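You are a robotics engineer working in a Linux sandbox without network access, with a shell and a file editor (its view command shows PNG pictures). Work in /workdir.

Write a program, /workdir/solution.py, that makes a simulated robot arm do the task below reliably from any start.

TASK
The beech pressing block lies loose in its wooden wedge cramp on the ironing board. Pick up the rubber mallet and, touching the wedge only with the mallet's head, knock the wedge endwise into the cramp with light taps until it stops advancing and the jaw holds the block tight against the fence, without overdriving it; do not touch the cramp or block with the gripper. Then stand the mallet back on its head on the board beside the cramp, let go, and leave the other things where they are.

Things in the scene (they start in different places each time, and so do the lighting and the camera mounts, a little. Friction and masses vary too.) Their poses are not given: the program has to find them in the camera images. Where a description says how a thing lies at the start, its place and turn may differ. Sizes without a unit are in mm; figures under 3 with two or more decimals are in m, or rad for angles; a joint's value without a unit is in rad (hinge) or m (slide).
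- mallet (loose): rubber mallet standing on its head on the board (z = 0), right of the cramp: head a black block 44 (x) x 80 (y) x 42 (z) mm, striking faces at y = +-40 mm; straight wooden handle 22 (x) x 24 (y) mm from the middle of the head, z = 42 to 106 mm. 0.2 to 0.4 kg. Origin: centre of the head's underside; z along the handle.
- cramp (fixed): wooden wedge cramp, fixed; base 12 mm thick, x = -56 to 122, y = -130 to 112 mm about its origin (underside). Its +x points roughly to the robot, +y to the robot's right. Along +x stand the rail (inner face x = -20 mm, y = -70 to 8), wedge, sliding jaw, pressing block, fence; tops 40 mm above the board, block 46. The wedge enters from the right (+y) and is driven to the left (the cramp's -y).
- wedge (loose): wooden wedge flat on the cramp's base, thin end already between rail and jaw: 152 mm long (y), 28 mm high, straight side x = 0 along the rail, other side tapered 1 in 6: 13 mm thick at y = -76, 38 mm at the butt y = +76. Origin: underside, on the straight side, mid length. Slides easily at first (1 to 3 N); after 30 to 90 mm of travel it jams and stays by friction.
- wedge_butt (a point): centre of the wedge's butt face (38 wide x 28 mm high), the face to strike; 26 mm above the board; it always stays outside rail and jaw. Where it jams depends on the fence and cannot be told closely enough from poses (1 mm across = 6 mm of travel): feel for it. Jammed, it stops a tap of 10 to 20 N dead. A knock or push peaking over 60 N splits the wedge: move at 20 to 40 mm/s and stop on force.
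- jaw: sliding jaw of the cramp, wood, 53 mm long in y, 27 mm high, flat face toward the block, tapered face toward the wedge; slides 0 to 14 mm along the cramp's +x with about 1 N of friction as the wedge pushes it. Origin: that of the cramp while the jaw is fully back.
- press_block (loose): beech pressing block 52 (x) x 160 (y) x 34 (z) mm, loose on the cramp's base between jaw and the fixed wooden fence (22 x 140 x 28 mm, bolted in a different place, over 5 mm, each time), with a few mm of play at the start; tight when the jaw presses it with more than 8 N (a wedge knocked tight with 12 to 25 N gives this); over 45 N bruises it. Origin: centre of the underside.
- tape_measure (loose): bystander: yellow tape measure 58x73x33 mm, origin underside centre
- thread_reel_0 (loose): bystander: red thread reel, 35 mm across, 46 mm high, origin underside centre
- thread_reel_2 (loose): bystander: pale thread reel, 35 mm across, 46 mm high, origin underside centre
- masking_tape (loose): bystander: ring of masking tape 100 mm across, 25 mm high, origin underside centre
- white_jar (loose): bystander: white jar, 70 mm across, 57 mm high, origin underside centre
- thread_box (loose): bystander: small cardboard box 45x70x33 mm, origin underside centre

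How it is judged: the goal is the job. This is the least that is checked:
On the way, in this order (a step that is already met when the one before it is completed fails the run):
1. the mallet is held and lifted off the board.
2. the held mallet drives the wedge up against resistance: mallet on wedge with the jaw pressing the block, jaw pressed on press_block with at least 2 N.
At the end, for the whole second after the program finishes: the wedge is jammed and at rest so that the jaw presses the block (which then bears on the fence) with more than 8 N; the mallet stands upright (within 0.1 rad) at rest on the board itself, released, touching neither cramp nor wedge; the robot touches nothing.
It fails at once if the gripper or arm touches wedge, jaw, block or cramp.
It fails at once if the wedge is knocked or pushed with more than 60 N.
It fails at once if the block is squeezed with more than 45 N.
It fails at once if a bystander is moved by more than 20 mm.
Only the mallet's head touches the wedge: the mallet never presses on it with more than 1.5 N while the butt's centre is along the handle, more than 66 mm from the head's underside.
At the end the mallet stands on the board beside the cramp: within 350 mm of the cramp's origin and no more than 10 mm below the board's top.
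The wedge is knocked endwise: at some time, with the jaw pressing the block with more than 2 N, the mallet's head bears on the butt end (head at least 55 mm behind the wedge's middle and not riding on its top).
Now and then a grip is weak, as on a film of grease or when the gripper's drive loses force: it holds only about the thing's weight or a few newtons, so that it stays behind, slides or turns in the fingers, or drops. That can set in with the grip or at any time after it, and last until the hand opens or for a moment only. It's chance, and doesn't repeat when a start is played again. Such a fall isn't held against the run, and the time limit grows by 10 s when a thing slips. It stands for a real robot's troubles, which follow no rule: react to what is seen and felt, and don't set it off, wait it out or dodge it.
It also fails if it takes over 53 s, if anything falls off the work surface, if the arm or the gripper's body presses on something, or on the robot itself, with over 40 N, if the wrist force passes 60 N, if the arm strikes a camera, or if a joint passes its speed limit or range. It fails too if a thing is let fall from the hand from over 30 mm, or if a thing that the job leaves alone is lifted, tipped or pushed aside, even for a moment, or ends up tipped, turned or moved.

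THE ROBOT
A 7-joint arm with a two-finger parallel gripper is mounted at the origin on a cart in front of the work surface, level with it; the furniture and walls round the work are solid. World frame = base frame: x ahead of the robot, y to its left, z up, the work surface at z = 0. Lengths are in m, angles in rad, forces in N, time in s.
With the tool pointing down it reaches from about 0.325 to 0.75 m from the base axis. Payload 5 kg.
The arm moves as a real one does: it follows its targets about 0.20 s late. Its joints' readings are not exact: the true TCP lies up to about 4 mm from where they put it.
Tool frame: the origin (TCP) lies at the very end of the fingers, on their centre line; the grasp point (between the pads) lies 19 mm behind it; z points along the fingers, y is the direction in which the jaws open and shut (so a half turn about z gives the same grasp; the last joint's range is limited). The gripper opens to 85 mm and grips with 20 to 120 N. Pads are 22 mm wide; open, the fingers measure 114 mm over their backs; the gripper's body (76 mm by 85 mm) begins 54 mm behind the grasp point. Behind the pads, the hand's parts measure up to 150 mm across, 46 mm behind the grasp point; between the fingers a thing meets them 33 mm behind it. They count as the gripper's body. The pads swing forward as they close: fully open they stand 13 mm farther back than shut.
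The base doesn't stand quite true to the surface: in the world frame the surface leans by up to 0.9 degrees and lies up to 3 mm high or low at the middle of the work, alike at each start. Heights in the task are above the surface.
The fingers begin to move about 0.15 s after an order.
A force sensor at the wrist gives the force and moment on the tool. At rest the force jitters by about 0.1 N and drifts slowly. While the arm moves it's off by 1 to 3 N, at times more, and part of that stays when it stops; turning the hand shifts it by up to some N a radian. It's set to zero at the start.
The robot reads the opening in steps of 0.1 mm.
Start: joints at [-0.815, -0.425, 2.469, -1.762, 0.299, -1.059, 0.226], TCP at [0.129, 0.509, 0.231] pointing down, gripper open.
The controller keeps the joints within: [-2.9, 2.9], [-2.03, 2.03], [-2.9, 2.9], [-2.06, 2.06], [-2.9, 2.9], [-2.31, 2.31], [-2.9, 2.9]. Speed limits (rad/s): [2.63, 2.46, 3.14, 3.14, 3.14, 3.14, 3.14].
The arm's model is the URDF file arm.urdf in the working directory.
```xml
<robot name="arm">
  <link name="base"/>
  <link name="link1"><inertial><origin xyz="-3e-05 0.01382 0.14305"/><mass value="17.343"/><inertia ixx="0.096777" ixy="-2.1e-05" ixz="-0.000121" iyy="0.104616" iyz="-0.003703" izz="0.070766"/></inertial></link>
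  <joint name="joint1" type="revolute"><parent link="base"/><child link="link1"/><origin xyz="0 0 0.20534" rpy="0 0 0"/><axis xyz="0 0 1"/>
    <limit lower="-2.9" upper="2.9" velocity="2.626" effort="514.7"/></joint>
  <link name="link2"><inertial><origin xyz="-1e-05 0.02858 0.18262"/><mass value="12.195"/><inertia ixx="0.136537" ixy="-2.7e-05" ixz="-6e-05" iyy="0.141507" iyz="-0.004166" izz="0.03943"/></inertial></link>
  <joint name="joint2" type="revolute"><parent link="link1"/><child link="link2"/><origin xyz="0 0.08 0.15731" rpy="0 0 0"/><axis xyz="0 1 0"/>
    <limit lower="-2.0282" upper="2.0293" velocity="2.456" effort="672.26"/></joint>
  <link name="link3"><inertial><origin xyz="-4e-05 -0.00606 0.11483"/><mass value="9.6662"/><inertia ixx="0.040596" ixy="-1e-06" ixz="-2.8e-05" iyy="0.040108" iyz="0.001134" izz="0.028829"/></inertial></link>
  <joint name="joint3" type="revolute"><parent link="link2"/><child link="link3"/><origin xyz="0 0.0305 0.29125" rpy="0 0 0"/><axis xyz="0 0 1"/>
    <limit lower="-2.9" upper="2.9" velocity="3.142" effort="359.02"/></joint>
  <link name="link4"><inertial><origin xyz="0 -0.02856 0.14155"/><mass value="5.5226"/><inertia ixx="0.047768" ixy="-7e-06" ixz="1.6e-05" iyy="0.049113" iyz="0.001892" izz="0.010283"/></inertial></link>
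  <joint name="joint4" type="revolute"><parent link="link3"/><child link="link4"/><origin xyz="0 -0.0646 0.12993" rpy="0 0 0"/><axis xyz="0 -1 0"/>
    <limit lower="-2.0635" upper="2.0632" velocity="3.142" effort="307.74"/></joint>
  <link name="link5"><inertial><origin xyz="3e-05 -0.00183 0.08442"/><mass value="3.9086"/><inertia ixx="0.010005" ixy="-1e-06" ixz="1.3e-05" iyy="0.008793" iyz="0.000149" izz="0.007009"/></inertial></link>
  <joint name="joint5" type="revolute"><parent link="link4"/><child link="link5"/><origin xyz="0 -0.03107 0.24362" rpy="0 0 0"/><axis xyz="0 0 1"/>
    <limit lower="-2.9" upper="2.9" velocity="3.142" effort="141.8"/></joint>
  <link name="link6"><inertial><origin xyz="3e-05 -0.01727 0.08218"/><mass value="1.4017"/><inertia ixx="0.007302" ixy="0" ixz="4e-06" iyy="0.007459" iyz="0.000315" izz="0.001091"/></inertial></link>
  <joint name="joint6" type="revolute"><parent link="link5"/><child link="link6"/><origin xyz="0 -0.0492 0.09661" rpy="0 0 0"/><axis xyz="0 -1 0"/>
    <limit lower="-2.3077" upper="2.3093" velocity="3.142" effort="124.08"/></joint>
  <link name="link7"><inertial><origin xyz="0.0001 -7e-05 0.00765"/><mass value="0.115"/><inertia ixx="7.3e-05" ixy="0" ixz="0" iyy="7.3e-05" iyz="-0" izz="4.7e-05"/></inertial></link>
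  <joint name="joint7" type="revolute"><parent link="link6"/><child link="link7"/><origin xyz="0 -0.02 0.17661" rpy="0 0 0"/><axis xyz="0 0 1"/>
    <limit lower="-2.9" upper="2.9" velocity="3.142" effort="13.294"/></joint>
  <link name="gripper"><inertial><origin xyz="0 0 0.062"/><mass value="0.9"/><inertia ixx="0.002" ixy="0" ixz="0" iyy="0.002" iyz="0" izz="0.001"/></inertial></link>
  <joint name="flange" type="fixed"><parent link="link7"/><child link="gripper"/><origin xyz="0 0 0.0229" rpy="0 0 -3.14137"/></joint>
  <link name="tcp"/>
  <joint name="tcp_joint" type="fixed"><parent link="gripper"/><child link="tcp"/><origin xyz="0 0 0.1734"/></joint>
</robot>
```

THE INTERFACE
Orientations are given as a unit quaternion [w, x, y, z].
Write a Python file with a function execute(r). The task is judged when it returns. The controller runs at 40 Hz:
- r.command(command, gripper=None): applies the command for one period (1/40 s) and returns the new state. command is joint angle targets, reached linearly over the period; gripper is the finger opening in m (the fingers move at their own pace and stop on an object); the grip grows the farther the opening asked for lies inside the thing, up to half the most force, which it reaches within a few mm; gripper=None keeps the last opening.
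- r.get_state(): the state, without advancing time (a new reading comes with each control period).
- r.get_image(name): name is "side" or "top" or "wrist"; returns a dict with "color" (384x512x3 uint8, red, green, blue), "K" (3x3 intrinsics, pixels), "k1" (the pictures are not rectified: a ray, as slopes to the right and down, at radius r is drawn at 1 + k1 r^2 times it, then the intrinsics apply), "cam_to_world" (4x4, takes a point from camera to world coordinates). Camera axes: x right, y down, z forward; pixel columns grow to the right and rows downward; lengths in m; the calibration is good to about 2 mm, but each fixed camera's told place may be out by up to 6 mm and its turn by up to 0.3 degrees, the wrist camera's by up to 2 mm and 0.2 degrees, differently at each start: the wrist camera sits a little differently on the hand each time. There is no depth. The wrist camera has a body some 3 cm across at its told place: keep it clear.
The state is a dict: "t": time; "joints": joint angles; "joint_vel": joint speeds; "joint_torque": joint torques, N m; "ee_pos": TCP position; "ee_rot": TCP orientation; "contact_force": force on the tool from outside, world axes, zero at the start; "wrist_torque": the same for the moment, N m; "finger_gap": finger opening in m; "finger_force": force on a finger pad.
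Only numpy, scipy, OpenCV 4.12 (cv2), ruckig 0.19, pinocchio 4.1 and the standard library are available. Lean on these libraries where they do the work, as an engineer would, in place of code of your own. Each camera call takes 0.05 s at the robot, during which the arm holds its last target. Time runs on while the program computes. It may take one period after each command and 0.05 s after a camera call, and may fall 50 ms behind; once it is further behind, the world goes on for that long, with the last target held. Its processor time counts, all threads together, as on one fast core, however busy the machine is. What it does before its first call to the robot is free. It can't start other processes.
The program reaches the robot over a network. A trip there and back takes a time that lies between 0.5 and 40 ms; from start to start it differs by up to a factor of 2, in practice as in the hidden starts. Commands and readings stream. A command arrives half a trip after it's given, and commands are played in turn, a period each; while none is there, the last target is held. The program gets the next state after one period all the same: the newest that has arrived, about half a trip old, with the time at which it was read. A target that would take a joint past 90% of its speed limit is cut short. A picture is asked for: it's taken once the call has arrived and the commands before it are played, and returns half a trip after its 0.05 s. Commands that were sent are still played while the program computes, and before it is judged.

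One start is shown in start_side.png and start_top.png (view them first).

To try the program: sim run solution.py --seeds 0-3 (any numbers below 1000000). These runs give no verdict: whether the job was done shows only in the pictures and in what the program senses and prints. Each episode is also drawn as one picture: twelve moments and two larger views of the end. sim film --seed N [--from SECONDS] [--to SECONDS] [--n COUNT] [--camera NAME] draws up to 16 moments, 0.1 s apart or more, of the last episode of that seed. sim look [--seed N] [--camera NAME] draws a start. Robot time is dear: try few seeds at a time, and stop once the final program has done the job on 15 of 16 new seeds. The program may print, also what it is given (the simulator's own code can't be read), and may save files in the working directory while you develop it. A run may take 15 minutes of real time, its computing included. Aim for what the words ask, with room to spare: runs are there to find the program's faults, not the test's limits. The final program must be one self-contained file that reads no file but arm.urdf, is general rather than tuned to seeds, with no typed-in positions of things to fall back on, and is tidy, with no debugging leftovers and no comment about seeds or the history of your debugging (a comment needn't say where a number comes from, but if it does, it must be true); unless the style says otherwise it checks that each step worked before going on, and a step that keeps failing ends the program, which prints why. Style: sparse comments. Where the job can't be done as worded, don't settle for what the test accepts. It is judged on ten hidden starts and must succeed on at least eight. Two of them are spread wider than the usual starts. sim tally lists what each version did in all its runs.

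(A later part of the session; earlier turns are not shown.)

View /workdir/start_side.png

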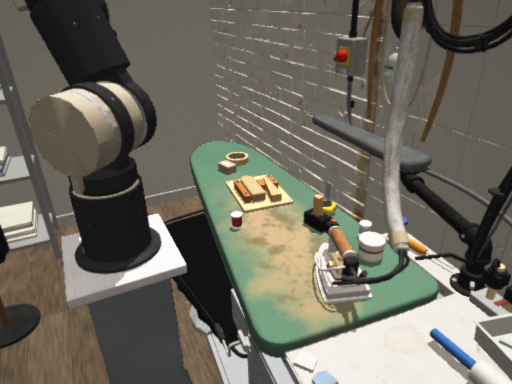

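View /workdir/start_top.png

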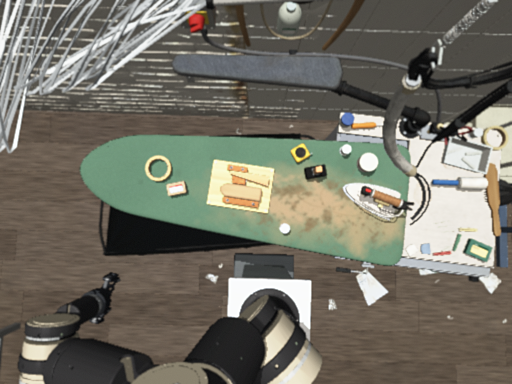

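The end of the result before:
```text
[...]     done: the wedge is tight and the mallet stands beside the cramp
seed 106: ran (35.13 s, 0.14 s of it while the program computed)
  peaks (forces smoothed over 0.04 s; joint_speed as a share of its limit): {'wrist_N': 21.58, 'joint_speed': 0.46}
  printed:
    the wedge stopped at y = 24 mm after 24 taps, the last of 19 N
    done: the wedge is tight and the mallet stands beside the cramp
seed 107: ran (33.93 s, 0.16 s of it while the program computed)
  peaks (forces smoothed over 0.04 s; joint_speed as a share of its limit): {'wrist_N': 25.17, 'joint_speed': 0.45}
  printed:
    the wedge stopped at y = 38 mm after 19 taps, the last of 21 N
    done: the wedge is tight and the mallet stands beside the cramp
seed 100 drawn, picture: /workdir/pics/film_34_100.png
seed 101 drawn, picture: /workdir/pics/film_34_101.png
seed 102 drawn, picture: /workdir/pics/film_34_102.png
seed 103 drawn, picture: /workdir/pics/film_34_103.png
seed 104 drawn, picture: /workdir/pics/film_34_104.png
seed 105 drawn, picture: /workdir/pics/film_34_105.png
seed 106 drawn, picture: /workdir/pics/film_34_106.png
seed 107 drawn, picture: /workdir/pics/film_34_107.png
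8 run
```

```bash
cd /workdir; sim run solution.py --seeds 108-115 | grep -v drawn; python3 - <<'E'
import cv2,glob,numpy as np
for k,rg in enumerate((range(100,108),range(108,116))):
    T=[]
    for s in rg:
        im=cv2.imread(sorted(glob.glob(f'pics/film_*_{s}.png'))[-1]);w=im[-450:,:600];top0=im[-450:,600:][130:330,180:500]
        t=np.hstack([cv2.resize(w,(480,360)),cv2.resize(top0,(480,360))]);cv2.putText(t,str(s),(400,25),0,.8,(255,255,255),2);T.append(t)
    cv2.imwrite(f'/tmp/e{k}.png',np.vstack([np.hstack(T[i:i+2]) for i in range(0,8,2)]))
E
```

View /tmp/e0.png

View /tmp/e1.png

```text
seed 108: ran (32.12 s, 0.16 s of it while the program computed)
  peaks (forces smoothed over 0.04 s; joint_speed as a share of its limit): {'wrist_N': 17.99, 'joint_speed': 0.52}
  printed:
    the wedge stopped at y = 44 mm after 18 taps, the last of 20 N
    done: the wedge is tight and the mallet stands beside the cramp
seed 109: ran (34.48 s, 0.16 s of it while the program computed)
  peaks (forces smoothed over 0.04 s; joint_speed as a share of its limit): {'wrist_N': 17.74, 'joint_speed': 0.47}
  printed:
    the wedge stopped at y = 34 mm after 21 taps, the last of 18 N
    done: the wedge is tight and the mallet stands beside the cramp
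seed 110: ran (32.9 s, 0.25 s of it while the program computed)
  peaks (forces smoothed over 0.04 s; joint_speed as a share of its limit): {'wrist_N': 15.85, 'joint_speed': 0.47}
  printed:
    the wedge stopped at y = 44 mm after 20 taps, the last of 17 N
    done: the wedge is tight and the mallet stands beside the cramp
seed 111: ran (34.53 s, 0.15 s of it while the program computed)
  peaks (forces smoothed over 0.04 s; joint_speed as a share of its limit): {'wrist_N': 20.37, 'joint_speed': 0.45}
  printed:
    the wedge stopped at y = 30 mm after 23 taps, the last of 22 N
    done: the wedge is tight and the mallet stands beside the cramp
seed 112: ran (33.05 s, 0.24 s of it while the program computed)
  peaks (forces smoothed over 0.04 s; joint_speed as a share of its limit): {'wrist_N': 18.35, 'joint_speed': 0.54}
  printed:
    the wedge stopped at y = 49 mm after 21 taps, the last of 19 N
    done: the wedge is tight and the mallet stands beside the cramp
seed 113: ran (35.18 s, 0.15 s of it while the program computed)
  peaks (forces smoothed over 0.04 s; joint_speed as a share of its limit): {'wrist_N': 21.23, 'joint_speed': 0.45}
  printed:
    the wedge stopped at y = 38 mm after 19 taps, the last of 23 N
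    done: the wedge is tight and the mallet stands beside the cramp
seed 114: ran (33.95 s, 0.14 s of it while the program computed)
  peaks (forces smoothed over 0.04 s; joint_speed as a share of its limit): {'wrist_N': 18.35, 'joint_speed': 0.45}
  printed:
    the wedge stopped at y = 34 mm after 20 taps, the last of 22 N
    done: the wedge is tight and the mallet stands beside the cramp
seed 115: ran (28.61 s, 0.14 s of it while the program computed)
  peaks (forces smoothed over 0.04 s; joint_speed as a share of its limit): {'wrist_N': 16.96, 'joint_speed': 0.45}
  printed:
    the wedge stopped at y = 51 mm after 15 taps, the last of 20 N
    done: the wedge is tight and the mallet stands beside the cramp
8 run
```

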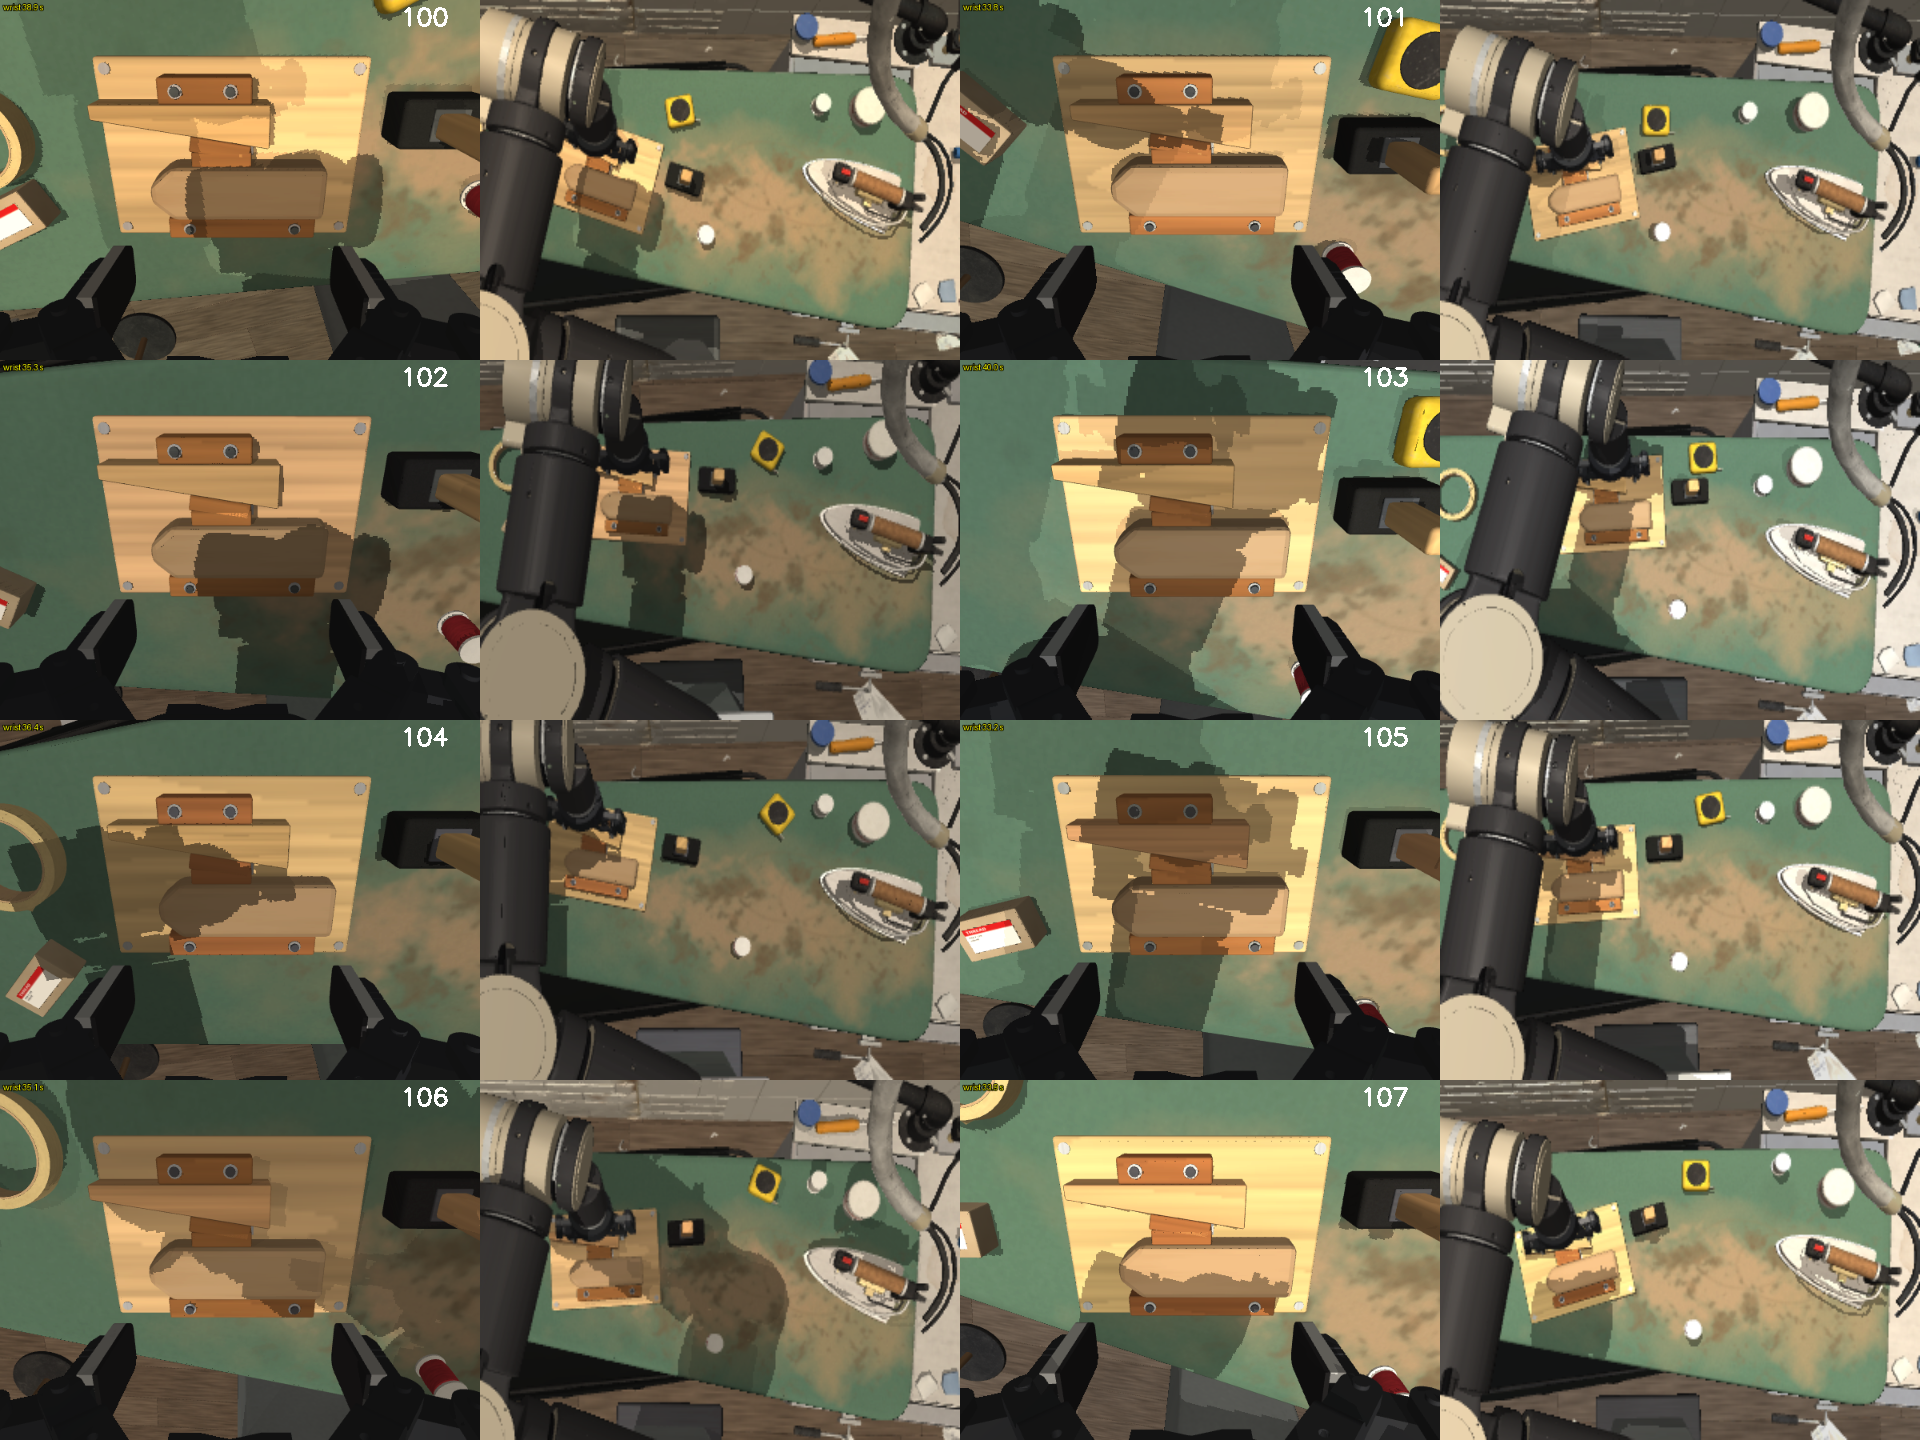

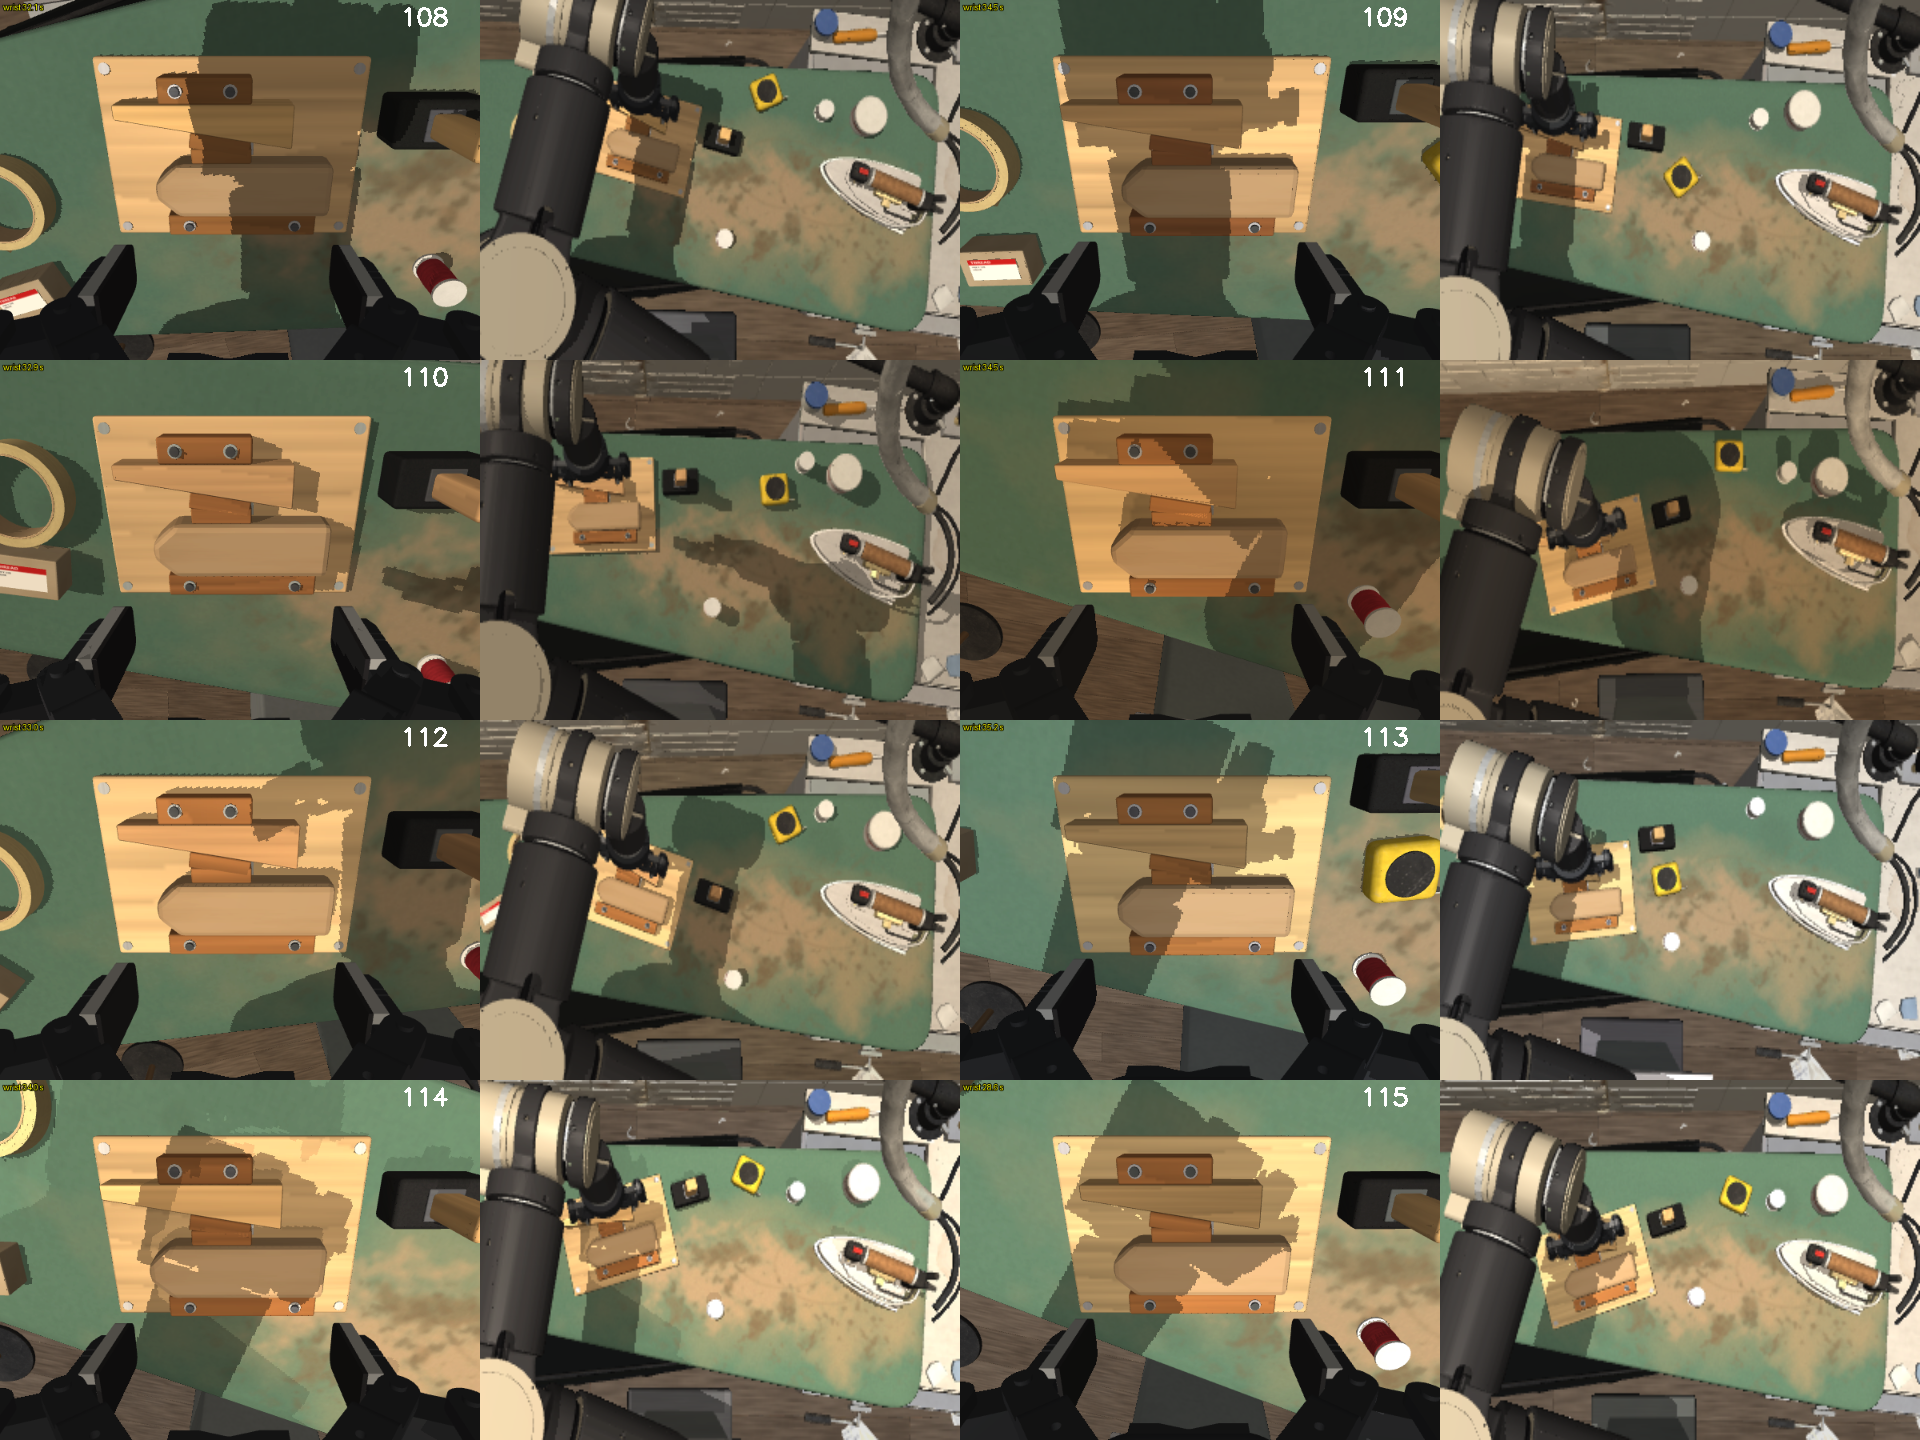

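```bash
cd /workdir; python3 - <<'E'
import subprocess,cv2,numpy as np
rows=[]
for s in (113,109,103,101):
    p=subprocess.run(f'sim film --seed {s} --camera top --n 2',shell=True,capture_output=True,text=True).stdout.split()[-1]
    im=cv2.imread(p);h,w=im.shape[:2];a,b=im[:,:w//2],im[:,w//2:]
    c=lambda x:cv2.resize(x[int(.33*h):int(.64*h),int(.42*w/2):int(.82*w/2)],(600,350),interpolation=cv2.INTER_CUBIC)
    rows.append(np.hstack([c(a),c(b),np.clip(3*cv2.absdiff(c(a),c(b)).astype(int),0,255).astype('u1')]))
cv2.imwrite('/tmp/a.png',np.vstack(rows))
E
sim tally solution.py | tail -25; rm -rf __pycache__
```

View /tmp/a.png

```text
versions 1-7: 14 runs
version 8, dev/inj_edge.py: 1 runs, on seeds 5; peak wrist force 20 N, highest fall 0 mm, largest shift of a thing to be left alone 0 mm
version 9, dev/inj_edge.py: 1 runs, on seeds 6; peak wrist force 69 N, highest fall 13 mm, largest shift of a thing to be left alone 0 mm
version 10, dev/inj_carry.py: 1 runs, on seeds 11; peak wrist force 28 N, highest fall 36 mm, largest shift of a thing to be left alone 0 mm
version 11, dev/inj_edge.py: 2 runs, on seeds 6,20; peak wrist force 28 N, highest fall 32 mm, largest shift of a thing to be left alone 0 mm
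version 12, dev/inj_carry.py: 1 runs, on seeds 11; peak wrist force 21 N, highest fall 29 mm, largest shift of a thing to be left alone 0 mm
version 13, dev/traced.py: 1 runs, on seeds 14; peak wrist force 17 N, highest fall 0 mm, largest shift of a thing to be left alone 0 mm
version 14, dev/inj_blip.py: 1 runs, on seeds 25; peak wrist force 38 N, highest fall 4 mm, largest shift of a thing to be left alone 0 mm
version 15, dev/inj_back.py: 1 runs, on seeds 23; peak wrist force 31 N, highest fall 1 mm, largest shift of a thing to be left alone 0 mm
version 16, dev/inj_taps.py: 1 runs, on seeds 8; peak wrist force 21 N, highest fall 0 mm, largest shift of a thing to be left alone 0 mm
version 17, dev/inj_blip.py: 1 runs, on seeds 9; peak wrist force 20 N, highest fall 3 mm, largest shift of a thing to be left alone 0 mm
version 18, dev/inj_back.py: 1 runs, on seeds 10; peak wrist force 26 N, highest fall 5 mm, largest shift of a thing to be left alone 0 mm
version 19, solution.py as it stands: 16 runs, on seeds 100-115; peak wrist force 25 N, highest fall 0 mm, largest shift of a thing to be left alone 0 mm
```

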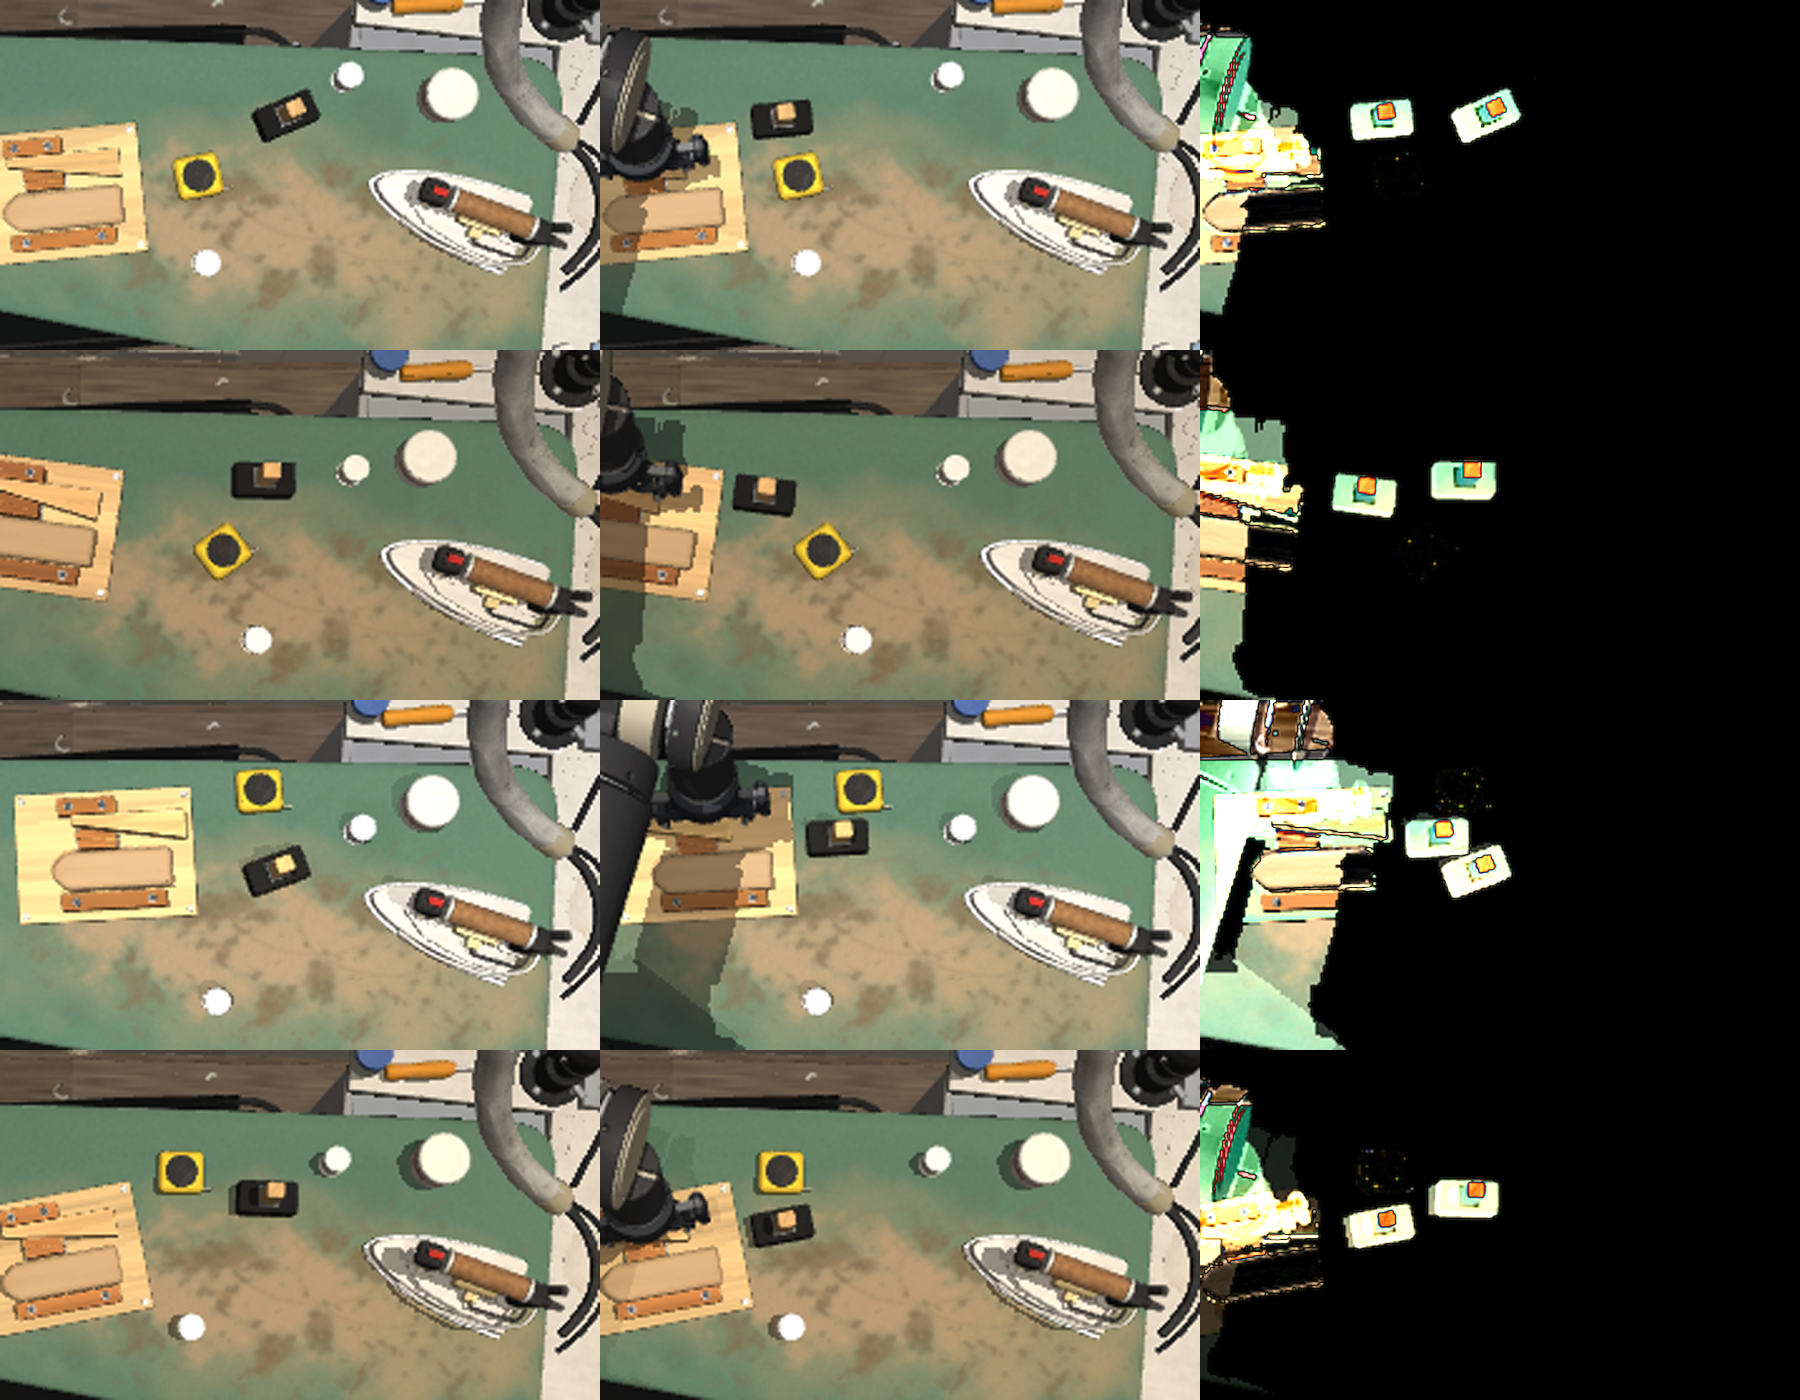

